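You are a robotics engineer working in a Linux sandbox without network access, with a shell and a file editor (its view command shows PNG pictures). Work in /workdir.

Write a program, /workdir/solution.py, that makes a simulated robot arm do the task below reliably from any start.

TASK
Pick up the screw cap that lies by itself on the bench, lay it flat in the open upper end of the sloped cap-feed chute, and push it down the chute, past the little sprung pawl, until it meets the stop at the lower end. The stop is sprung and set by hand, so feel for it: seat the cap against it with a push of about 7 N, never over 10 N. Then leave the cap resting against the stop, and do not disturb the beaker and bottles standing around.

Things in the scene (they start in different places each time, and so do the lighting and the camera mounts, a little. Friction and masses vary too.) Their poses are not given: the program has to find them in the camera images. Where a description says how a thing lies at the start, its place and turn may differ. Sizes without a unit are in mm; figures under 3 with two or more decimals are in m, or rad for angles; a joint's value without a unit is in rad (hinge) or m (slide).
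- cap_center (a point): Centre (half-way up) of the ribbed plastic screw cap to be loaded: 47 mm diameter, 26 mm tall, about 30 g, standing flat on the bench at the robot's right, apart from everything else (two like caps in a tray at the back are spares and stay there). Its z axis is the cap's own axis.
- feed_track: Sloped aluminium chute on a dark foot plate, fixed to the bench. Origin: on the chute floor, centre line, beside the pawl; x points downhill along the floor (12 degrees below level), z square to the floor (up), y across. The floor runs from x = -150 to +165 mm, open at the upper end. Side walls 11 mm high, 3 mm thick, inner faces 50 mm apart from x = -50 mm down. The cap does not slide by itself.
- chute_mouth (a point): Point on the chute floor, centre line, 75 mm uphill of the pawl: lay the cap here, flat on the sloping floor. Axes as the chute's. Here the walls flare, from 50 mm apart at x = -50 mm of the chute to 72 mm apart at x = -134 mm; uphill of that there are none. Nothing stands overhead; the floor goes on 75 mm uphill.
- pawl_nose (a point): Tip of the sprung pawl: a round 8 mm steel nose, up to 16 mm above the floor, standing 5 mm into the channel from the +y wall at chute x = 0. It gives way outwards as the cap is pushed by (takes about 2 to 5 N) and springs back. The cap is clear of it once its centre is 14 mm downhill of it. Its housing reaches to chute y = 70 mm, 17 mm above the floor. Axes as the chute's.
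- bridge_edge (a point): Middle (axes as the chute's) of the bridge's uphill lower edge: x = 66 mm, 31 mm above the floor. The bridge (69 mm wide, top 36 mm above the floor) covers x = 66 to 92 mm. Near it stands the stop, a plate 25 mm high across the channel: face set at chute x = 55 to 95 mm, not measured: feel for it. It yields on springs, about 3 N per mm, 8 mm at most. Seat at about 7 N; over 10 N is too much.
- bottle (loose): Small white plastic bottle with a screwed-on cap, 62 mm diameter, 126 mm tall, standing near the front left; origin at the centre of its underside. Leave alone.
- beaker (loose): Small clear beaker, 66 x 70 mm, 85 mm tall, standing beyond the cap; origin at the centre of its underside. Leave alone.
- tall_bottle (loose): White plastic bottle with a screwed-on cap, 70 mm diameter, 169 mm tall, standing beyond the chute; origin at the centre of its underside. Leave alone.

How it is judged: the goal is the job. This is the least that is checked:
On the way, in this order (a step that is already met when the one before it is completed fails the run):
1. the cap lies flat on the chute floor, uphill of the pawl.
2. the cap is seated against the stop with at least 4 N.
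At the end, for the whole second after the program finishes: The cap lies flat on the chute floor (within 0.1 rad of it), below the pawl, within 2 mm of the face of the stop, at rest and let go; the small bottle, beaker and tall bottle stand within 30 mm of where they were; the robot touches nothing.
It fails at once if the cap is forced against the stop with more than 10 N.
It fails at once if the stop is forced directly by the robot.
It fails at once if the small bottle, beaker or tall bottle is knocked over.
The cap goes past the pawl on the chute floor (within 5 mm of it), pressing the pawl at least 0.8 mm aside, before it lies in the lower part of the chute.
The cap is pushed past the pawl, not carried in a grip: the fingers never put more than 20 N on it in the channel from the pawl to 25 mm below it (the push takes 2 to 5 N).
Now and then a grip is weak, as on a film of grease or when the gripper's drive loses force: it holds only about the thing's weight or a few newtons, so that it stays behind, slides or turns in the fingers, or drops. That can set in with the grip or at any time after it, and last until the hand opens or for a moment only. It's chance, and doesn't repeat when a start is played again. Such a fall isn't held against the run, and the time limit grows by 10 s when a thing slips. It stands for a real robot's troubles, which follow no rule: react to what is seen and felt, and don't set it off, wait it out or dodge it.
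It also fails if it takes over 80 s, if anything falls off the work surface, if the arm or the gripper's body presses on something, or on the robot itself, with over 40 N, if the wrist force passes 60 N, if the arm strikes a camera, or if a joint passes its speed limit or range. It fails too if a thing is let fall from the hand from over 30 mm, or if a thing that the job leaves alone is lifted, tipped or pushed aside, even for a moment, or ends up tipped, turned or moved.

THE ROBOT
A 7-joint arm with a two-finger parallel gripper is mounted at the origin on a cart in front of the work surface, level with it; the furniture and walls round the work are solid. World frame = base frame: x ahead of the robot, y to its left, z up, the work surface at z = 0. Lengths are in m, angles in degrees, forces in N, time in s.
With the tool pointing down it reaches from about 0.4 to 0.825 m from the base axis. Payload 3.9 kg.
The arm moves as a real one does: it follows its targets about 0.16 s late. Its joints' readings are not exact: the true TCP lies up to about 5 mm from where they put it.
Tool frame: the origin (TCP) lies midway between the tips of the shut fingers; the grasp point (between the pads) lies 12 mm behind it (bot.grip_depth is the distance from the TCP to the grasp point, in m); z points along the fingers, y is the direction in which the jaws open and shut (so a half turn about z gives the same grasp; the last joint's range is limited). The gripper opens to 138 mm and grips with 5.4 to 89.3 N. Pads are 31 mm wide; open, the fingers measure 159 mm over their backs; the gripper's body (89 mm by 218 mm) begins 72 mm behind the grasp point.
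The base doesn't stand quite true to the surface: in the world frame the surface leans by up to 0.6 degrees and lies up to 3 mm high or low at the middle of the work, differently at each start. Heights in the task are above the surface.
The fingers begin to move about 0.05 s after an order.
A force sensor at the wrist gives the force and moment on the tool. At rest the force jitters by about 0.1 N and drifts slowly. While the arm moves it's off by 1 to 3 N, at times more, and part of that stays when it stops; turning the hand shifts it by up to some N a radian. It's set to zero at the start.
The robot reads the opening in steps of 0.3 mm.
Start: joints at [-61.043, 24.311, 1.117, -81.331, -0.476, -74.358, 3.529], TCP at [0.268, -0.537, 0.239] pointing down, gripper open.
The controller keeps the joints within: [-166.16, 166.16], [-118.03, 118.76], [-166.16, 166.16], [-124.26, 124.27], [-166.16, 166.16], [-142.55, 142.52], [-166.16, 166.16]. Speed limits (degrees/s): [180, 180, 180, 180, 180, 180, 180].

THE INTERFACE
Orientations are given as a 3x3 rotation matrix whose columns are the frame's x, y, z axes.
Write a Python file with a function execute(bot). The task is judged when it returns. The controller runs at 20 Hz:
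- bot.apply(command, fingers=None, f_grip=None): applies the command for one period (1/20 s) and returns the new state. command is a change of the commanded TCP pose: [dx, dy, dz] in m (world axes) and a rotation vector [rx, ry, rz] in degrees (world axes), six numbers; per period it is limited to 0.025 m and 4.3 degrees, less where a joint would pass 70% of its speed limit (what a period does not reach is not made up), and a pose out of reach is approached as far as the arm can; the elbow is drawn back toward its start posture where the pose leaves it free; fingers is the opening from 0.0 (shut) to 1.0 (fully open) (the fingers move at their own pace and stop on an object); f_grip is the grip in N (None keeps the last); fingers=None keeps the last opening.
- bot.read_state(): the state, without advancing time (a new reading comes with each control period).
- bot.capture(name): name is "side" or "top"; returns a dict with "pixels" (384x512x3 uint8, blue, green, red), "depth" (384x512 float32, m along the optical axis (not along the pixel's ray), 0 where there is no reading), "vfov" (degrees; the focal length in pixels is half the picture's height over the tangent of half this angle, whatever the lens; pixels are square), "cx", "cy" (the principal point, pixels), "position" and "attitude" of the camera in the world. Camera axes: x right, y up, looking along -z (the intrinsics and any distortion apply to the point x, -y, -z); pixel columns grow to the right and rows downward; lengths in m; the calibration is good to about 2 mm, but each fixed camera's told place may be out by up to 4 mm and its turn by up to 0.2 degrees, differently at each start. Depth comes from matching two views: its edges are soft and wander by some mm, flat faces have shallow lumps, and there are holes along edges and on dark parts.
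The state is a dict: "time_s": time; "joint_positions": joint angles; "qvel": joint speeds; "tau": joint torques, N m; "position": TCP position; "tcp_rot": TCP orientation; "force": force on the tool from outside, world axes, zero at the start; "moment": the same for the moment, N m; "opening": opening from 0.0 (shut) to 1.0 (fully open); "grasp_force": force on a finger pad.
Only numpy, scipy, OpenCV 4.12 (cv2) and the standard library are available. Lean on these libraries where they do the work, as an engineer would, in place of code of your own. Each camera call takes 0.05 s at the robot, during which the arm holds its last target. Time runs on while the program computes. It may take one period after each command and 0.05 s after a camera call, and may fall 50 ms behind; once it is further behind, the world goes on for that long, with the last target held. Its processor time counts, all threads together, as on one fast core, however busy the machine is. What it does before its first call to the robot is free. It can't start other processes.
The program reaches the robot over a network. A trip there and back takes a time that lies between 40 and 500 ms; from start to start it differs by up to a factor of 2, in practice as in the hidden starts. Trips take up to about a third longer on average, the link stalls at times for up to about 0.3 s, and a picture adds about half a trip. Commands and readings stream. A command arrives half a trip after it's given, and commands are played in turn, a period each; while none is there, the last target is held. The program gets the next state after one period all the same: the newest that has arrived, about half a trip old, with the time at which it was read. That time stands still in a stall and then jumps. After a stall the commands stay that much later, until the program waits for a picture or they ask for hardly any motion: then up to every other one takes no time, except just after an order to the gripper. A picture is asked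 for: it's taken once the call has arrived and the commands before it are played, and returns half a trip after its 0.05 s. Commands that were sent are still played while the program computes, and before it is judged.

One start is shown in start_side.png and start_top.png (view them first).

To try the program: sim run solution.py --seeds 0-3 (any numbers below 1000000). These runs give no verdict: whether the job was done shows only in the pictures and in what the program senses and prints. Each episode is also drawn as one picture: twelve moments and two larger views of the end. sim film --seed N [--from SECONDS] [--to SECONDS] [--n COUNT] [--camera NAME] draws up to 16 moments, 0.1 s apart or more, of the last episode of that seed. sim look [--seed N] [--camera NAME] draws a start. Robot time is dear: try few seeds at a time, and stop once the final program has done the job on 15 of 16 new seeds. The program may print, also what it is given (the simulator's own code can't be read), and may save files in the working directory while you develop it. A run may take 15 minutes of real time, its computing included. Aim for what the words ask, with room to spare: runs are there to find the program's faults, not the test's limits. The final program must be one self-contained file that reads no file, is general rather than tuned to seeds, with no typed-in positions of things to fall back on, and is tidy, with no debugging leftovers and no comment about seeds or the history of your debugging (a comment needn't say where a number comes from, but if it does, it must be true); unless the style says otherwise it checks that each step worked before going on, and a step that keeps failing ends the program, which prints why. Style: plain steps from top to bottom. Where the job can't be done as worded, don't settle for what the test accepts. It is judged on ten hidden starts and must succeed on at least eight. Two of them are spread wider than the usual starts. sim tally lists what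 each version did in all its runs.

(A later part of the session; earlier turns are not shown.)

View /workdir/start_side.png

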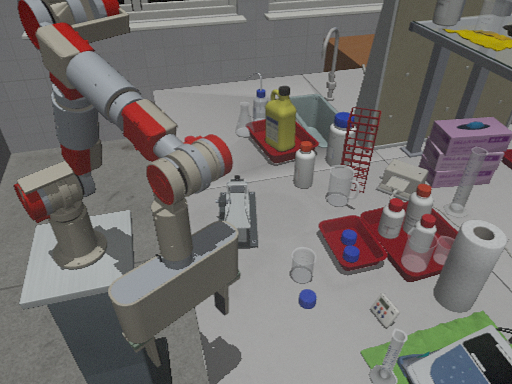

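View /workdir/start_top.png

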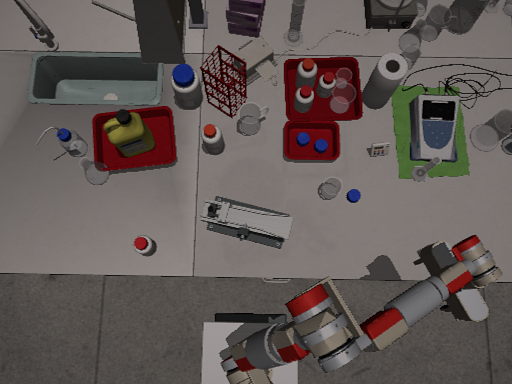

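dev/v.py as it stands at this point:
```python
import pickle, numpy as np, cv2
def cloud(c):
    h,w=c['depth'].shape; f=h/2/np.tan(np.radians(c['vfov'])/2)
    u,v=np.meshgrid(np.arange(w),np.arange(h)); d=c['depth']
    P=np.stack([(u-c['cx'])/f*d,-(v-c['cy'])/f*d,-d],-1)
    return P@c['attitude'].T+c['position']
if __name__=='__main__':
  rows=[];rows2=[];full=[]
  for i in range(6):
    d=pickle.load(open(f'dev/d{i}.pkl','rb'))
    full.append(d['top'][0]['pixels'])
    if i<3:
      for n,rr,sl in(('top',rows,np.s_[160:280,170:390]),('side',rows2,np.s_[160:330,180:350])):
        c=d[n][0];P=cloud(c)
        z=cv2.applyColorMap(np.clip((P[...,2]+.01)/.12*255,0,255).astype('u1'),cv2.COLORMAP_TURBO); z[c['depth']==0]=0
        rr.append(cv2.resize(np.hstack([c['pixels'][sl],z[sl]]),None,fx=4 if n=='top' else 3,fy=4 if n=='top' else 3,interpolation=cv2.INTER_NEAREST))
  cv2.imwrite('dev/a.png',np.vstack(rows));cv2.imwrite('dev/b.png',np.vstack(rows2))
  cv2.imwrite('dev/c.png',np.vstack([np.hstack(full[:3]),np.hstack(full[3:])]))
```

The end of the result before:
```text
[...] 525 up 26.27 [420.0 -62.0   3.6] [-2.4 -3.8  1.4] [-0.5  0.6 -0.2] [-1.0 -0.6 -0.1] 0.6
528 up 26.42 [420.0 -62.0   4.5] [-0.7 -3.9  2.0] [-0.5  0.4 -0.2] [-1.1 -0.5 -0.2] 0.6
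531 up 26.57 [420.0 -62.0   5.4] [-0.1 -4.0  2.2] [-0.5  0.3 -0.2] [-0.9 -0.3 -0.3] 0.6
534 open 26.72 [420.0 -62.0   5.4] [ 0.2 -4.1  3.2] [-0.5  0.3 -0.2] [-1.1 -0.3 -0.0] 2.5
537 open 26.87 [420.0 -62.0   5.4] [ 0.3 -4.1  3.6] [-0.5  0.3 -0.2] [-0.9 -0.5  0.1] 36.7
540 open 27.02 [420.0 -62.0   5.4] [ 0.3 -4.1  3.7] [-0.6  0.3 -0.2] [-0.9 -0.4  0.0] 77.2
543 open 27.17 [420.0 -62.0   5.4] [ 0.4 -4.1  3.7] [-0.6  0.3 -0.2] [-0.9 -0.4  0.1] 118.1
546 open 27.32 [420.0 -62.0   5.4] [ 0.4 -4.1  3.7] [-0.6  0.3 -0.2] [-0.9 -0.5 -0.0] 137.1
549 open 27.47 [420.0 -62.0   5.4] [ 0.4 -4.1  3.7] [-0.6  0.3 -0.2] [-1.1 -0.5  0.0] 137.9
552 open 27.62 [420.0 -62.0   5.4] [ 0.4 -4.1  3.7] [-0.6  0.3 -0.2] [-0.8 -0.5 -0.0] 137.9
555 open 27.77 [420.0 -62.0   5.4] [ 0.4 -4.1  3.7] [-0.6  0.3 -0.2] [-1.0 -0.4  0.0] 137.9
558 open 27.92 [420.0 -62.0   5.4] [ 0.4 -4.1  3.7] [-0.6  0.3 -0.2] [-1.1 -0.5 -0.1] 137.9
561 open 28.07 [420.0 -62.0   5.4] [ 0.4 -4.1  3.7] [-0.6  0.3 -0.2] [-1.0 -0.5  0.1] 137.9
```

```bash
cd /workdir; python3 - <<'E'
import pickle,numpy as np
np.set_printoptions(precision=2,suppress=True,linewidth=200,floatmode='fixed')
L=pickle.load(open('dev/l0.pkl','rb'))
for a,b,k in((66,112,2),(130,172,4),(258,296,2),(500,536,2)):
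  for i in range(a,b,k):
    t,p,R,s=L[i]; print(i,t,s['joint_positions'],s['tau'][:6],(s['position']-p)*1e3-[.4,-4.1,3.7])
  print()
print(np.unique(np.round(np.diff([l[3]['time_s'] for l in L]),3),return_counts=True))
print(L[-1][3]['tcp_rot'], L[0][3]['tcp_rot'])
E
```

View /workdir/pics/film_7_1.png

```text
66 go [ -17.97    6.69    5.93 -109.88   -1.34  -63.70   76.73] [  1.71 -21.28   2.69   5.71  -1.71   0.67] [ -9.31 -20.00   3.83]
68 go [ -16.49    6.68    6.13 -109.92   -1.39  -63.59   79.15] [  1.63 -16.62   2.62   5.70  -1.75   0.66] [ -6.73 -12.23   3.87]
70 hold [ -15.33    6.68    6.18 -109.92   -1.42  -63.50   80.89] [ 1.44 -9.09  2.52  6.29 -1.80  0.69] [-3.93 -4.26  3.93]
72 hold [ -14.62    6.75    6.18 -109.92   -1.47  -63.36   81.86] [ 1.67 -7.10 -0.98  7.63 -1.69  0.65] [-1.86  0.51  3.45]
74 hold [ -14.21    6.96    6.11 -109.92   -1.47  -63.27   82.21] [ 1.39 -7.79 -4.18  9.44 -1.59  0.62] [-0.89  2.96  1.90]
76 hold [ -13.96    7.15    5.72 -109.93   -1.48  -63.23   82.29] [ 2.20 -8.11 -3.23 11.70 -1.31  0.68] [-1.43  2.00  0.49]
78 hold [ -13.70    7.30    5.30 -109.92   -1.48  -63.19   82.28] [ 2.19 -8.13 -3.26 14.38 -0.86  0.67] [-2.03  0.90 -0.55]
80 hold [ -13.43    7.41    4.90 -109.92   -1.48  -63.17   82.29] [ 2.18 -8.12 -3.28 17.47 -0.29  0.66] [-2.63  0.12 -1.29]
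82 hold [ -13.13    7.48    4.53 -109.90   -1.47  -63.18   82.21] [ 2.16 -8.27 -3.23 19.10  0.16  0.69] [-3.09 -0.33 -1.71]
84 hold [ -12.83    7.54    4.18 -109.72   -1.37  -63.16   82.14] [ 2.08 -7.97 -3.39 18.28  0.15  0.76] [-1.80 -0.33 -1.01]
86 hold [ -12.54    7.59    3.85 -109.60   -1.29  -63.16   82.07] [ 2.11 -8.11 -3.37 18.43  0.15  0.83] [-1.13 -0.24 -0.62]
88 hold [ -12.24    7.63    3.53 -109.51   -1.22  -63.14   82.01] [ 2.12 -8.17 -3.39 18.42  0.15  0.66] [-0.58 -0.15 -0.38]
90 hold [ -11.96    7.67    3.22 -109.44   -1.17  -63.13   81.95] [ 2.10 -8.15 -3.39 18.47  0.14  0.64] [-0.29 -0.10 -0.21]
92 hold [ -11.70    7.71    2.92 -109.38   -1.12  -63.13   81.90] [ 2.10 -8.16 -3.41 18.47  0.15  0.62] [-0.11 -0.04 -0.11]
94 hold [ -11.44    7.75    2.64 -109.33   -1.07  -63.13   81.85] [ 2.10 -8.18 -3.42 18.47  0.15  0.59] [-0.06 -0.02 -0.07]
96 hold [ -11.19    7.78    2.36 -109.29   -1.03  -63.13   81.80] [ 2.10 -8.20 -3.42 18.48  0.15  0.56] [ 0.01  0.00 -0.03]
98 hold [ -10.96    7.82    2.10 -109.25   -0.98  -63.13   81.76] [ 2.11 -8.21 -3.44 18.47  0.15  0.53] [ 0.03  0.03 -0.01]
100 down [ -10.73    7.86    1.84 -109.21   -0.95  -63.13   81.71] [ 2.11 -8.23 -3.44 18.48  0.15  0.50] [0.04 0.03 0.53]
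102 down [ -10.51    7.89    1.60 -109.17   -0.91  -63.13   81.67] [ 2.10 -8.12 -3.45 18.40  0.15  0.56] [0.05 0.02 4.75]
104 down [ -10.30    7.97    1.35 -109.17   -0.87  -63.04   81.63] [ 2.09 -7.77 -3.39 15.45  0.14  0.83] [ 0.27 -0.03 12.01]
106 down [ -10.08    8.20    1.11 -109.17   -0.85  -62.49   81.61] [ 2.06 -7.67 -3.43  4.80  0.15  0.83] [ 3.09 -0.48 21.17]
108 down [  -9.86    8.62    0.87 -109.64   -0.83  -61.07   81.58] [ 2.02 -7.67 -3.60  4.85  0.18  0.62] [ 6.65 -1.01 28.36]
110 down [  -9.64    9.27    0.63 -110.63   -0.79  -59.82   81.57] [ 2.05 -8.07 -3.58  5.04  0.17  0.69] [ 3.99 -0.55 32.42]

130 hold [  -7.71   21.36   -1.70 -120.11    0.06  -38.76   80.84] [  2.21 -14.11  -4.53   2.87   0.29   0.68] [0.83 0.01 8.16]
134 hold [  -7.42   22.12   -2.08 -120.48    0.32  -37.61   80.59] [  2.15 -13.65  -4.57   2.54   0.31   0.67] [0.34 0.01 1.01]
138 hold [  -7.19   22.22   -2.37 -120.50    0.50  -37.47   80.41] [  2.11 -13.26  -4.60   2.63   0.32   0.67] [ 0.21 -0.00  0.27]
142 hold [  -6.98   22.28   -2.62 -120.50    0.66  -37.46   80.25] [  2.11 -13.28  -4.62   3.64   0.32   0.67] [-0.28  0.06 -0.02]
146 hold [  -6.79   22.33   -2.86 -120.50    0.81  -37.46   80.11] [  2.12 -13.28  -4.64   5.36   0.32   0.61] [-0.78  0.14 -0.28]
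150 hold [  -6.61   22.37   -3.09 -120.50    0.96  -37.46   79.96] [  2.11 -13.28  -4.66   7.77   0.32   0.49] [-1.24  0.21 -0.48]
154 hold [  -6.44   22.41   -3.30 -120.50    1.09  -37.46   79.83] [  2.11 -13.29  -4.68  10.79   0.31   0.33] [-1.65  0.27 -0.66]
158 hold [  -6.29   22.44   -3.49 -120.50    1.21  -37.46   79.71] [  2.11 -13.28  -4.70  14.41   0.31   0.13] [-2.06  0.34 -0.82]
162 slow [  -6.14   22.47   -3.67 -120.35    1.33  -37.46   79.60] [  2.09 -13.24  -4.75  13.93   0.32  -0.10] [-0.67 -0.15 -0.32]
166 slow [  -5.97   22.50   -3.84 -120.27    1.44  -37.46   79.52] [  2.12 -13.32  -4.73  14.10   0.32  -0.36] [-0.04 -0.43 -0.11]
170 slow [  -5.79   22.53   -4.00 -120.23    1.55  -37.45   79.47] [  2.12 -13.34  -4.76  14.12   0.33  -0.61] [ 0.19 -0.45 -0.03]

258 hold [  -3.38   22.73   -5.81 -120.13    2.72  -37.51   79.31] [  2.11 -13.33  -4.93  14.73   0.32   0.10] [-0.28  0.07 -0.08]
260 mid [  -3.36   22.73   -5.83 -120.13    2.73  -37.51   79.29] [  2.10 -13.32  -4.93  14.96   0.32   0.12] [-0.32 -0.44 -0.09]
262 mid [  -3.35   22.74   -5.85 -120.13    2.74  -37.51   79.28] [  2.22 -13.37  -4.89  15.17   0.32   0.14] [-0.34 -1.45 -0.09]
264 mid [  -3.28   22.74   -5.87 -120.13    2.75  -37.50   79.28] [  2.23 -13.83  -4.85  14.98   0.32   0.21] [-0.28 -2.07 -0.09]
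266 mid [  -3.15   22.74   -5.88 -120.13    2.76  -37.50   79.34] [  2.14 -14.56  -4.93  14.52   0.31   0.32] [-0.12 -2.19 -0.09]
268 mid [  -3.01   22.74   -5.90 -120.13    2.77  -37.51   79.48] [  2.11 -15.47  -4.94  13.85   0.31   0.46] [ 0.08 -2.25 -0.06]
270 mid [  -2.86   22.74   -5.92 -120.13    2.79  -37.50   79.61] [  2.11 -16.58  -4.93  12.99   0.31   0.63] [ 0.25 -2.26 -0.07]
272 mid [  -2.72   22.74   -5.94 -120.13    2.80  -37.50   79.74] [  2.11 -17.92  -4.95  11.89   0.32   0.83] [ 0.47 -2.30 -0.05]
274 mid [  -2.57   22.74   -5.96 -120.13    2.80  -37.46   79.87] [  2.12 -19.48  -4.96  10.62   0.32   0.65] [ 0.91 -2.39 -0.03]
276 mid [  -2.42   22.74   -5.97 -120.13    2.82  -37.45   80.00] [  2.11 -21.23  -4.94   9.12   0.31   0.68] [ 1.17 -2.41 -0.04]
278 mid [  -2.28   22.74   -5.99 -120.13    2.83  -37.43   80.13] [  2.11 -23.21  -4.96   7.41   0.32   0.69] [ 1.44 -2.44 -0.02]
280 mid [  -2.13   22.74   -6.01 -120.13    2.84  -37.42   80.25] [  2.11 -25.38  -4.96   5.52   0.31   0.67] [ 1.72 -2.50 -0.00]
282 mid [  -1.98   22.74   -6.02 -120.13    2.85  -37.41   80.37] [  2.10 -27.79  -4.96   3.44   0.32   0.66] [ 1.98 -2.53  0.01]
284 mid [  -1.84   22.74   -6.04 -120.13    2.86  -37.40   80.50] [  2.10 -30.39  -4.95   1.15   0.32   0.68] [ 2.23 -2.54  0.03]
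286 mid [  -1.69   22.74   -6.06 -120.23    2.87  -37.31   80.62] [  2.13 -33.14  -4.99   2.40   0.32   0.55] [ 1.66 -2.50 -0.43]
288 mid [  -1.54   22.74   -6.07 -120.33    2.87  -37.39   80.75] [  2.11 -35.10  -4.94   2.53   0.31   0.52] [ 0.28 -2.33 -0.82]
290 mid [  -1.40   22.68   -6.09 -120.38    2.88  -37.38   80.87] [  2.09 -33.91  -4.94   2.31   0.33   0.62] [ 0.07 -2.30 -0.59]
292 mid [  -1.25   22.62   -6.10 -120.43    2.89  -37.39   80.99] [  2.10 -33.99  -4.95   2.39   0.32   0.75] [-0.11 -2.25 -0.35]
294 mid [  -1.11   22.58   -6.12 -120.46    2.90  -37.38   81.12] [  2.09 -33.94  -4.93   2.41   0.31   0.72] [-0.12 -2.23 -0.16]

500 up [   1.23   26.41   -6.68 -122.01    4.52  -32.08   81.58] [  1.62 -17.18  -4.43   1.33   0.17   0.72] [ 0.02  0.05 -0.77]
502 up [   1.25   26.41   -6.70 -122.01    4.53  -32.08   81.58] [  1.53 -20.04  -4.70   1.78   0.10   0.29] [ 0.01  0.03 -1.37]
504 up [   1.26   26.42   -6.71 -122.00    4.52  -32.09   81.58] [  1.62 -22.86  -4.78   2.24   0.00  -0.02] [-0.00  0.00 -1.97]
506 up [   1.27   26.42   -6.72 -121.99    4.52  -32.11   81.58] [  1.68 -25.71  -4.87   2.70  -0.10  -0.32] [ 0.00  0.02 -2.55]
508 up [   1.28   26.43   -6.73 -121.98    4.52  -32.12   81.58] [  1.73 -28.54  -4.95   3.16  -0.20  -0.61] [-0.01  0.03 -3.15]
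510 up [   1.29   26.43   -6.74 -121.98    4.52  -32.12   81.58] [  1.76 -29.83  -5.03   3.63  -0.29  -0.67] [-0.03  0.01 -3.75]
512 up [   1.30   26.41   -6.74 -122.00    4.53  -32.08   81.58] [  1.88 -31.81  -5.13   4.09  -0.39  -0.69] [-0.01  0.03 -4.32]
514 up [   1.30   26.40   -6.75 -122.02    4.53  -32.05   81.58] [  1.96 -33.50  -5.24   4.55  -0.48  -0.68] [-0.01  0.01 -4.89]
516 up [   1.31   26.36   -6.75 -122.04    4.53  -32.17   81.62] [  2.18 -36.71  -5.41   5.99  -0.85  -0.74] [-0.74  0.13 -5.24]
518 up [   1.32   26.18   -6.76 -122.05    4.53  -32.72   81.66] [  2.08 -35.70  -5.25   7.96  -1.34  -0.60] [-3.45  0.61 -4.56]
520 up [   1.32   25.99   -6.78 -122.05    4.47  -32.94   81.69] [  2.15 -35.62  -5.24  10.17  -1.23  -0.63] [-3.90  0.53 -3.69]
522 up [   1.34   25.83   -6.79 -122.05    4.41  -32.94   81.71] [  2.08 -35.35  -5.27  12.51  -1.24  -0.67] [-3.25  0.37 -3.04]
524 up [   1.35   25.70   -6.81 -122.03    4.38  -33.07   81.73] [  2.09 -35.46  -5.19  13.46  -1.26  -0.60] [-3.36  0.37 -2.66]
526 up [   1.36   25.60   -6.82 -121.90    4.35  -33.16   81.75] [  2.09 -35.29  -5.27  12.81  -1.23  -0.68] [-1.88  0.23 -2.01]
528 up [   1.38   25.52   -6.83 -121.82    4.33  -33.24   81.76] [  2.08 -35.35  -5.25  13.06  -1.25  -0.62] [-1.06  0.16 -1.67]
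530 up [   1.39   25.45   -6.84 -121.76    4.31  -33.32   81.78] [  2.09 -35.33  -5.25  13.09  -1.25  -0.61] [-0.64  0.10 -1.54]
532 open [   1.40   25.38   -6.86 -121.72    4.30  -33.41   81.79] [  2.09 -35.31  -5.24  13.13  -1.25  -0.62] [-0.36  0.08 -1.15]
534 open [   1.41   25.32   -6.87 -121.69    4.28  -33.49   81.81] [  2.08 -35.16  -5.23  13.15  -1.25  -0.61] [-0.23  0.04 -0.52]

(array([0.05]), array([561]))
[[-0.00 -1.00 -0.01]
 [-1.00  0.00 -0.01]
 [ 0.01  0.01 -1.00]] [[ 0.45 -0.89  0.00]
 [-0.89 -0.45  0.01]
 [-0.01 -0.01 -1.00]]
```

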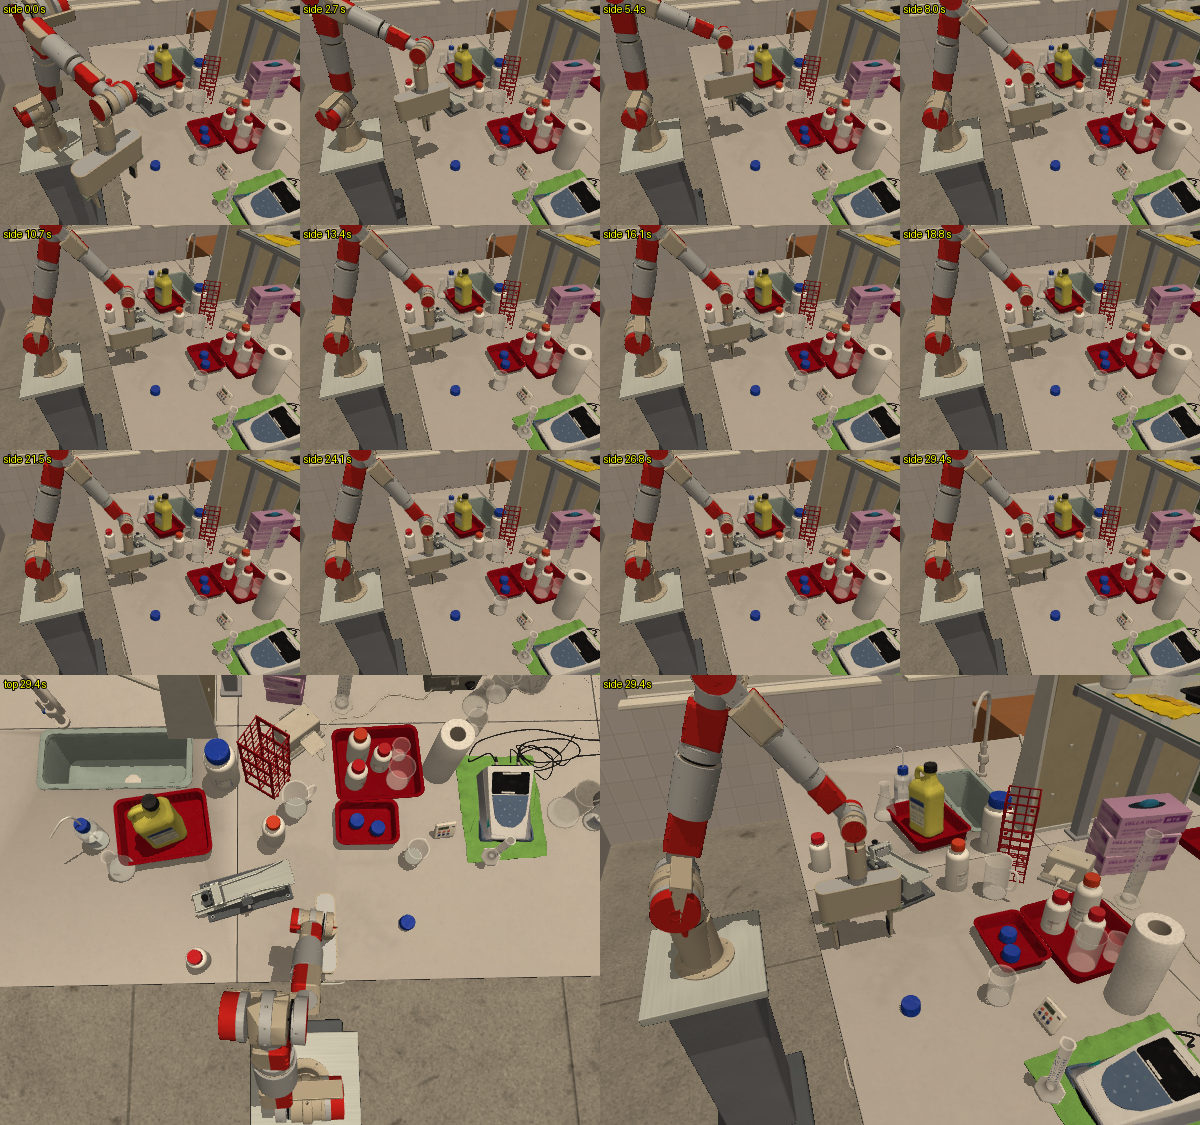

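```bash
cd /workdir; cat > dev/base.py <<'E'
import cv2
import numpy as np
from scipy.optimize import least_squares
from scipy.spatial.transform import Rotation
from scipy.special import expit

MM = 0.001
DT = 0.05
UP = np.array([0.0, 0.0, 1.0])
START_TCP = np.array([0.268, -0.537, 0.239])
FULL_OPENING = 138 * MM
CAP_R, CAP_H = 23.5 * MM, 26 * MM
SLOPE = np.radians(12)
PAWL_HEIGHT = 66 * MM

def turn(axis, angle):
    return Rotation.from_rotvec(np.asarray(axis) * angle).as_matrix()

def tool(jaw_angle):
    c, s = np.cos(jaw_angle), np.sin(jaw_angle)
    return np.array([[-s, c, 0], [c, s, 0], [0, 0, -1.0]])

class Frame:
    def __init__(self, origin, axes):
        self.origin, self.axes = origin, axes
    def world(self, p):
        return self.origin + np.asarray(p) @ self.axes.T
    def local(self, p):
        return (p - self.origin) @ self.axes

class View:
    def __init__(self, bot, name, frames=2):
        shots = [bot.capture(name) for _ in range(frames)]
        shot = shots[0]
        depths = np.array([s["depth"] for s in shots])
        count = (depths > 0).sum(0)
        self.valid = count > 0
        self.depth = depths.sum(0) / np.maximum(count, 1)
        self.colour = np.mean([s["pixels"] for s in shots], axis=0, dtype=np.float32)
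        rows, cols = self.depth.shape
        self.focal = rows / 2 / np.tan(np.radians(shot["vfov"]) / 2)
        self.centre = np.array([shot["cx"], shot["cy"]])
        self.camera = Frame(shot["position"], shot["attitude"] * [1, -1, -1])
        self.rays = self.ray(np.dstack(np.meshgrid(np.arange(cols), np.arange(rows))))
        self.points = self.camera.origin + self.rays * self.depth[..., None]
    def ray(self, pixel):
        flat = (pixel - self.centre) / self.focal
        return flat @ self.camera.axes[:, :2].T + self.camera.axes[:, 2]
    def pixel(self, point):
        q = self.camera.local(point)
        return self.centre + self.focal * q[..., :2] / q[..., 2:]

def find_bench(view):
    p = view.points[view.valid][::5]
    p = p[(np.hypot(p[:, 0], p[:, 1]) < 0.85) & (p[:, 0] > 0.35)]
    plane = np.zeros(3)
    rows = np.c_[p[:, :2], np.ones(len(p))]
    for band in (20, 10, 7, 7):
        near = abs(rows @ plane - p[:, 2]) < band * MM
        plane = np.linalg.lstsq(rows[near], p[near, 2], rcond=None)[0]
    return Frame(plane[2] * UP, Rotation.from_rotvec([plane[1], -plane[0], 0]).as_matrix())

def chute_frame(bench, x, y, yaw):
    return Frame(bench.world([x, y, PAWL_HEIGHT]), bench.axes @ turn(UP, yaw) @ turn([0, 1, 0], SLOPE))

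def chute_height(x, y):
    def box(x0, x1, y0, y1):
        return np.prod([expit(d / (2 * MM)) for d in (x / MM*MM - x0 * MM, x1 * MM - x, y - y0 * MM, y1 * MM - y)], axis=0)
    floor = PAWL_HEIGHT - x * np.sin(SLOPE)
    return np.max([floor * box(-150, 165, -39, 39), (floor + 36 * MM) * box(66, 92, -34.5, 34.5), (floor + 17 * MM) * box(-14, 14, 25, 58)], axis=0)

def find_chute(view, bench):
    cell, corner = 5 * MM, np.array([0.1, -0.7])
    p = bench.local(view.points)
    index = ((p[view.valid][:, :2] - corner) / cell).round().astype(int)
    inside = ((index >= 0) & (index < (180, 280))).all(1)
    relief = np.zeros((180, 280), np.float32)
    np.maximum.at(relief, tuple(index[inside].T), np.minimum(p[view.valid][inside, 2], 0.13))
    u, v = np.meshgrid(*2 * [np.arange(-36, 37) * cell], indexing="ij")
    best = (np.inf,)
    for yaw in np.radians(np.arange(0, 360, 6)):
        x, y = u * np.cos(yaw) + v * np.sin(yaw), v * np.cos(yaw) - u * np.sin(yaw)
        mask = ((abs(x) < 0.175) & (abs(y) < 0.06)).astype(np.float32)
        cost = cv2.matchTemplate(relief, chute_height(x, y).astype(np.float32), cv2.TM_SQDIFF, mask=mask) / mask.sum()
        at = np.unravel_index(cost.argmin(), cost.shape)
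        best = min(best, (cost[at], *(corner + (np.array(at) + 36) * cell), yaw))
    def on_floor(pose, rays):
        chute = chute_frame(bench, *pose)
        eye, rays = chute.local(view.camera.origin), rays @ chute.axes
        return (eye - rays * (eye[2] / rays[:, 2:]))[:, :2].T
    pose = best[1:]
    for _ in range(2):
        x, y = on_floor(pose, view.rays[view.valid])
        near = (abs(x) < 0.175) & (abs(y) < 0.065)
        rays, seen = view.rays[view.valid][near], p[view.valid][near, 2]
        fit = least_squares(lambda q: chute_height(*on_floor(q, rays)) - seen, pose, loss="soft_l1", f_scale=8 * MM, x_scale=[1, 1, 10])
        pose = fit.x
    print('chute', best, pose, np.median(abs(fit.fun)), np.mean(abs(fit.fun)))
    return chute_frame(bench, *pose)

def blue_blobs(view):
    b, g, r = cv2.split(view.colour)
    blue = (b > 1.8 * r + 8) & (b > 1.5 * g + 4)
    count, labels, stats, centres = cv2.connectedComponentsWithStats(blue.astype(np.uint8))
    return [(labels == i, centres[i]) for i in range(1, count) if stats[i, cv2.CC_STAT_AREA] > 40]

def find_cap(view, bench):
    b, g, r = cv2.split(view.colour)
    red = (r > 2 * g + 8) & (r > 2 * b + 8)
    for mask, centre in blue_blobs(view):
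        ring = (cv2.dilate(mask.astype(np.uint8), np.ones((7, 7))) > 0) & ~mask
        core = (cv2.erode(mask.astype(np.uint8), np.ones((5, 5))) > 0) & view.valid
        if not core.any() or red[ring].mean() > 0.3: continue
        top = np.median(bench.local(view.points[core])[:, 2])
        if top > 0.14 or mask.sum()>300: continue
        eye, ray = bench.local(view.camera.origin), view.ray(centre) @ bench.axes
        c = bench.world(eye + ray * (CAP_H / 2 - eye[2]) / ray[2])
        print('cap', c, top, mask.sum())
        out = c
    return out

class Arm:
    def __init__(self, bot):
        self.bot = bot
        self.state = bot.read_state()
        self.position = START_TCP.copy()
        self.axes = tool(np.radians(206.7))
        self.log=[]; self.tag=''
    def step(self, position=None, axes=None, **grip):
        position = self.position if position is None else position
        axes = self.axes if axes is None else axes
        spin = Rotation.from_matrix(axes @ self.axes.T).as_rotvec(degrees=True)
        self.state = self.bot.apply(np.r_[position - self.position, spin], **grip)
        self.position, self.axes = position, axes
        self.log.append((self.tag,position,axes,self.state))
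    def wait(self, seconds):
        forces = []
        for _ in range(round(seconds / DT)):
            self.step(); forces.append(self.state["force"])
        return np.mean(forces[-4:], axis=0)
    def move(self, position, axes=None, speed=0.25):
        p0, r0 = self.position, self.axes
        spin = Rotation.from_matrix((r0 if axes is None else axes) @ r0.T).as_rotvec()
        seconds = 0.3 + max(np.linalg.norm(position - p0) / speed, np.linalg.norm(spin) / 0.8)
        for u in np.linspace(0, 1, int(seconds / DT) + 1)[1:]:
            u = u * u * (3 - 2 * u)
            self.step(p0 + u * (position - p0), turn(spin, u) @ r0)
    def touch(self, direction, reach, speed=8*MM, limit=2.0):
        rest = self.wait(0.3)
        for _ in range(int(reach/speed/DT)):
            self.step(self.position + direction*speed*DT)
            if (rest - self.state["force"]) @ direction > limit:
                return self.state["position"]
E
cat > dev/t1.py <<'E'
import sys,pickle,time; sys.path.insert(0,'/workdir/dev')
from base import *
np.set_printoptions(precision=4,suppress=True)
class B:
    def __init__(s,d): s.d=d; s.i=0
    def capture(s,n): s.i+=1; return s.d[n][s.i%len(s.d[n])]
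if __name__=='__main__':
  for i in range(6):
    b=B(pickle.load(open(f'dev/d{i}.pkl','rb'))); t=time.process_time()
    v=View(b,'top'); be=find_bench(v); t1=time.process_time(); ch=find_chute(v,be); t2=time.process_time(); find_cap(v,be); print(t1-t,t2-t1,time.process_time()-t2)
E
python3 dev/t1.py
```

```text
chute (np.float32(0.00029495946), np.float64(0.5750000000000001), np.float64(-0.009999999999999898), np.float64(1.6755160819145565)) [ 0.5733 -0.01    1.6221] 0.004071858392035178 0.006583353945755303
cap [ 0.4565 -0.2456  0.0094] 0.024342327678024883 135
0.039478820999999886 0.698597286 0.03208219099999998
chute (np.float32(0.0002908712), np.float64(0.58), np.float64(0.17500000000000004), np.float64(1.8849555921538759)) [0.5773 0.1767 1.8454] 0.004008592083571516 0.006626140922297442
cap [ 0.4696 -0.3169  0.0116] 0.025260107192425846 142
0.10828993199999992 0.727131244 0.030945427000000247
chute (np.float32(0.0002944065), np.float64(0.61), np.float64(0.07000000000000006), np.float64(1.2566370614359172)) [0.6046 0.0667 1.2748] 0.004024736417055322 0.006932249401505187
cap [ 0.485  -0.1738  0.0199] 0.026370440242374116 135
0.08117778100000006 0.7340868519999999 0.02052152900000026
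chute (np.float32(0.00024756909), np.float64(0.44500000000000006), np.float64(-0.03499999999999992), np.float64(1.361356816555577)) [ 0.4445 -0.036   1.323 ] 0.004438059018022952 0.007536604152715798
cap [ 0.4898 -0.2919  0.0094] 0.025486826870751433 139
0.08097631299999986 0.603128828 0.02943533200000026
chute (np.float32(0.00025998332), np.float64(0.505), np.float64(0.06500000000000006), np.float64(1.361356816555577)) [0.5056 0.0631 1.323 ] 0.004354700367303586 0.007013429126169224
cap [ 0.4529 -0.1614  0.0106] 0.025332023482242047 135
0.07688765099999983 0.6685671849999997 0.029645677000000425
chute (np.float32(0.00022851159), np.float64(0.45000000000000007), np.float64(0.14), np.float64(1.4660765716752369)) [0.4515 0.1379 1.4313] 0.004002479379490761 0.007186807346460862
cap [ 0.3924 -0.2203  0.0055] 0.024573616743319676 135
0.06433857399999976 0.5891992840000002 0.03021854899999976
```

```bash
cd /workdir; cat > dev/t2.py <<'E'
import sys,pickle,os; sys.path.insert(0,'/workdir/dev')
from base import *
np.set_printoptions(precision=4,suppress=True)
class Rec:
    def __init__(s,b): s.b=b; s.shots=[]
    def capture(s,n):
        c=s.b.capture(n); s.shots.append((n,c,s.b.read_state())); return c
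def execute(bot):
    arm=Arm(bot); rec=Rec(bot); D={}
    try: run(arm,rec,D)
    finally:
        i=0
        while os.path.exists(f'/workdir/dev/e{i}.pkl'): i+=1
        pickle.dump((arm.log,rec.shots,D),open(f'/workdir/dev/e{i}.pkl','wb'))
def run(arm,rec,D):
    v=View(rec,'top'); be=find_bench(v); ch=find_chute(v,be); cap=find_cap(v,be)
    D['ch']=(ch.origin.copy(),ch.axes)
    R=be.axes@tool(np.radians(180 if np.linalg.norm(ch.world([-.15,0,0])[:2]-cap[:2])<.17 else 240))
    base=np.r_[cap[:2],0]
    arm.step(fingers=.6,f_grip=25)
    arm.move(base+.16*UP,R); arm.move(base+.012*UP); arm.tag='table'
    t=arm.touch(-UP,.025); print('table',t); arm.tag=''
    arm.move(np.r_[cap[:2],t[2]+.014]); arm.wait(.3); arm.step(fingers=0.); arm.wait(.7); print(arm.state['opening']*138,arm.state['grasp_force'])
    ch.origin[2]+=t[2]-(cap[2]-.013)
    arm.move(base+.16*UP)
    n=ch.axes[:,2]; X=ch.axes[:,0]; Y=ch.axes[:,1]
    R=ch.axes@tool(np.pi/2)
    arm.move(ch.world([-.075,0,.07]),R); arm.move(ch.world([-.075,0,.054])); arm.wait(.5)
    View(rec,'side')
    arm.move(ch.world([-.115,0,.04])); arm.move(ch.world([-.115,0,.024]));arm.tag='floor'
    t=arm.touch(-n,.02); z=ch.local(t)[2]; print('floor',ch.local(t)); arm.tag='wall'
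    arm.move(ch.world([-.115,0,z+.005]))
    a=ch.local(arm.touch(Y,.025,.006)); arm.move(ch.world([-.115,a[1]-.006,z+.005])); b=ch.local(arm.touch(-Y,.025,.006))
    print('walls',a,b); y=(a[1]+b[1])/2; D['y']=y; D['z']=z; D['w']=a[1]-b[1]; arm.tag=''
    arm.move(ch.world([-.115,y,z+.005])); arm.move(ch.world([-.075,y,z+.001])); arm.wait(.3)
    arm.step(fingers=.5); arm.wait(.5); arm.move(ch.world([-.075,y,.06])); arm.step(fingers=0.); View(rec,'side')
    R=be.axes@tool(np.arctan2(Y[1],Y[0]))
    arm.move(ch.world([-.125,y,.05]),R); arm.move(ch.world([-.125,y,z-.014+.012])); arm.tag='floor2'
    t=ch.local(arm.touch(-n,.025)); print('floor2',t); z=t[2]+.006; arm.tag='push'
    arm.move(ch.world([-.125,y,z])); arm.wait(.3)
    arm.move(ch.world([-.05,y,z]),speed=.04); arm.move(ch.world([-.016,y,z]),speed=.012); f0=arm.wait(.6); arm.tag='creep'
    for i in range(500):
        f=(f0-arm.state['force'])@X
        if f>6.3: break
        arm.step(arm.position+X*DT*(.003 if f<1.2 else .0012))
    arm.tag='seat'; arm.wait(1); arm.tag='back'; arm.move(arm.position-X*.02,speed=.02); arm.move(arm.position+UP*.1); View(rec,'side')
E
sim run dev/t2.py --seeds 0,2,3 || sim run dev/t2.py --seeds 2-4
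```

```text
seed 0: ran (50.91 s, 0.38 s of it while the program computed)
  peaks (forces smoothed over 0.04 s; joint_speed as a share of its limit): {'wrist_N': 6.28, 'joint_speed': 0.36}
  printed:
    chute (np.float32(0.00029655892), np.float64(0.61), np.float64(0.07000000000000006), np.float64(1.2566370614359172)) [0.6047 0.0667 1.28  ] 0.0039983612666831155 0.006883299632548709
    cap [ 0.485  -0.1738  0.0199] 0.026100727896982392 135
    table [ 0.4854 -0.1734 -0.0004]
    46.616877453118185 24.998680651187897
    floor [-0.1143 -0.0003  0.0122]
    walls [-0.1148  0.0109  0.0172] [-0.1153 -0.0088  0.0167]
    floor2 [-0.1248  0.0007  0.0016]
seed 2: ran (47.24 s, 0.3 s of it while the program computed)
  peaks (forces smoothed over 0.04 s; joint_speed as a share of its limit): {'wrist_N': 10.14, 'joint_speed': 0.39}
  printed:
    chute (np.float32(0.00023773385), np.float64(0.44500000000000006), np.float64(-0.03499999999999992), np.float64(1.361356816555577)) [ 0.4449 -0.0349  1.319 ] 0.004681376904441371 0.0075938904651975375
    cap [ 0.4898 -0.292   0.0092] 0.02368970724593388 139
    table [ 0.4902 -0.2916 -0.0051]
    46.616877453118185 24.99813437461853
    floor [-0.1151 -0.0005  0.0123]
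    walls [-0.1142  0.0119  0.0173] [-0.1151 -0.0072  0.0167]
    floor2 [-0.1248  0.002   0.0018]
seed 3: ran (44.26 s, 0.51 s of it while the program computed)
  peaks (forces smoothed over 0.04 s; joint_speed as a share of its limit): {'wrist_N': 8.26, 'joint_speed': 0.31}
  printed:
    chute (np.float32(0.00030298257), np.float64(0.5750000000000001), np.float64(-0.009999999999999898), np.float64(1.6755160819145565)) [ 0.5733 -0.0102  1.618 ] 0.0040748311333059645 0.0066372801890593235
    cap [ 0.4565 -0.2455  0.0096] 0.022911056183869596 135
    table [ 0.4569 -0.2452 -0.0062]
    46.616877453118185 24.999116957187653
    floor [-0.1145 -0.0005  0.0139]
    walls [-0.1145  0.0089  0.0188] [-0.1148 -0.0114  0.0181]
    floor2 [-0.1257 -0.0013  0.0033]
seed 0 drawn, picture: /workdir/pics/film_10_0.png
seed 2 drawn, picture: /workdir/pics/film_10_2.png
seed 3 drawn, picture: /workdir/pics/film_10_3.png
3 run
```

```bash
cd /workdir; cat > dev/plot.py <<'E'
import pickle,sys,numpy as np,cv2
def plot(files,tags,out):
    rows=[]
    for f in files:
        log,shots,D=pickle.load(open(f,'rb')); o,A=D['ch']
        L=[l for l in log if l[0] in tags] if tags else log[D['i0']:]
        P=np.array([(l[3]['position']-o)@A for l in L])*1e3; C=np.array([(l[1]-o)@A for l in L])*1e3; F=np.array([l[3]['force']@A for l in L]); F-=F[5:10].mean(0)
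        im=np.full((420,1500,3),255,'u1'); sx=1480/len(L)
        for k in range(-4,11,1): cv2.line(im,(0,300-k*28),(1500,300-k*28),(150,)*3 if k in(0,7,10) else (230,)*3); cv2.putText(im,str(k),(0,300-k*28),0,.4,(0,0,0))
        for y,c in((-F[:,0],(0,0,255)),(F[:,1],(0,160,0)),(F[:,2],(255,0,0)),((P-C)[:,0],(150,150,255)),((P-C)[:,1],(120,230,120)),((P-C)[:,2],(255,190,140))):
            cv2.polylines(im,[np.c_[np.arange(len(L))*sx+15,300-y*28].astype('i4')],False,c,1,cv2.LINE_AA)
        for i in range(0,len(L),20): cv2.putText(im,'%.0f'%(P[i,0]+39),(int(i*sx+10),415),0,.4,(0,0,0))
        cv2.putText(im,f,(40,20),0,.5,(0,0,0))
        rows.append(im)
    cv2.imwrite(out,np.vstack(rows))
if __name__=='__main__': plot(sys.argv[1:],('push','creep','seat','back'),'dev/a.png')
E
python3 dev/plot.py dev/e?.pkl
python3 - <<'E'
import pickle,cv2,numpy as np,sys
sys.path.insert(0,'dev')
from v import cloud
rows=[]
for i in range(3):
    log,shots,D=pickle.load(open(f'dev/e{i}.pkl','rb')); o,A=D['ch']; row=[]
    print(np.unique(np.round(np.diff([l[3]['time_s'] for l in log]),2),return_counts=True))
    for k in(2,4,6):
        c=shots[k][1]; f=192/np.tan(np.radians(c['vfov'])/2); q=(o+A@[-.06,0,.02]-c['position'])@c['attitude']; u=int(c['cx']+f*q[0]/-q[2]); v=int(c['cy']-f*q[1]/-q[2])
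        sl=np.s_[v-45:v+40,u-35:u+35]; row.append(c['pixels'][sl])
        if k==2:
            z=cv2.applyColorMap(np.clip(((cloud(c)-o)@A[:,2]+.05)/.1*255,0,255).astype('u1'),cv2.COLORMAP_TURBO); z[c['depth']==0]=0; row.append(z[sl])
    rows.append(np.hstack(row))
cv2.imwrite('dev/b.png',cv2.resize(np.vstack(rows),None,fx=6,fy=6,interpolation=cv2.INTER_NEAREST))
E
```

View /workdir/dev/a.png

View /workdir/dev/b.png

```text
(array([0.05, 0.3 ]), array([826,   2]))
(array([0.05, 0.34, 0.35]), array([886,   1,   1]))
(array([0.  , 0.03, 0.05, 0.22, 0.25, 0.31]), array([  7,   1, 951,   1,   1,   2]))
```

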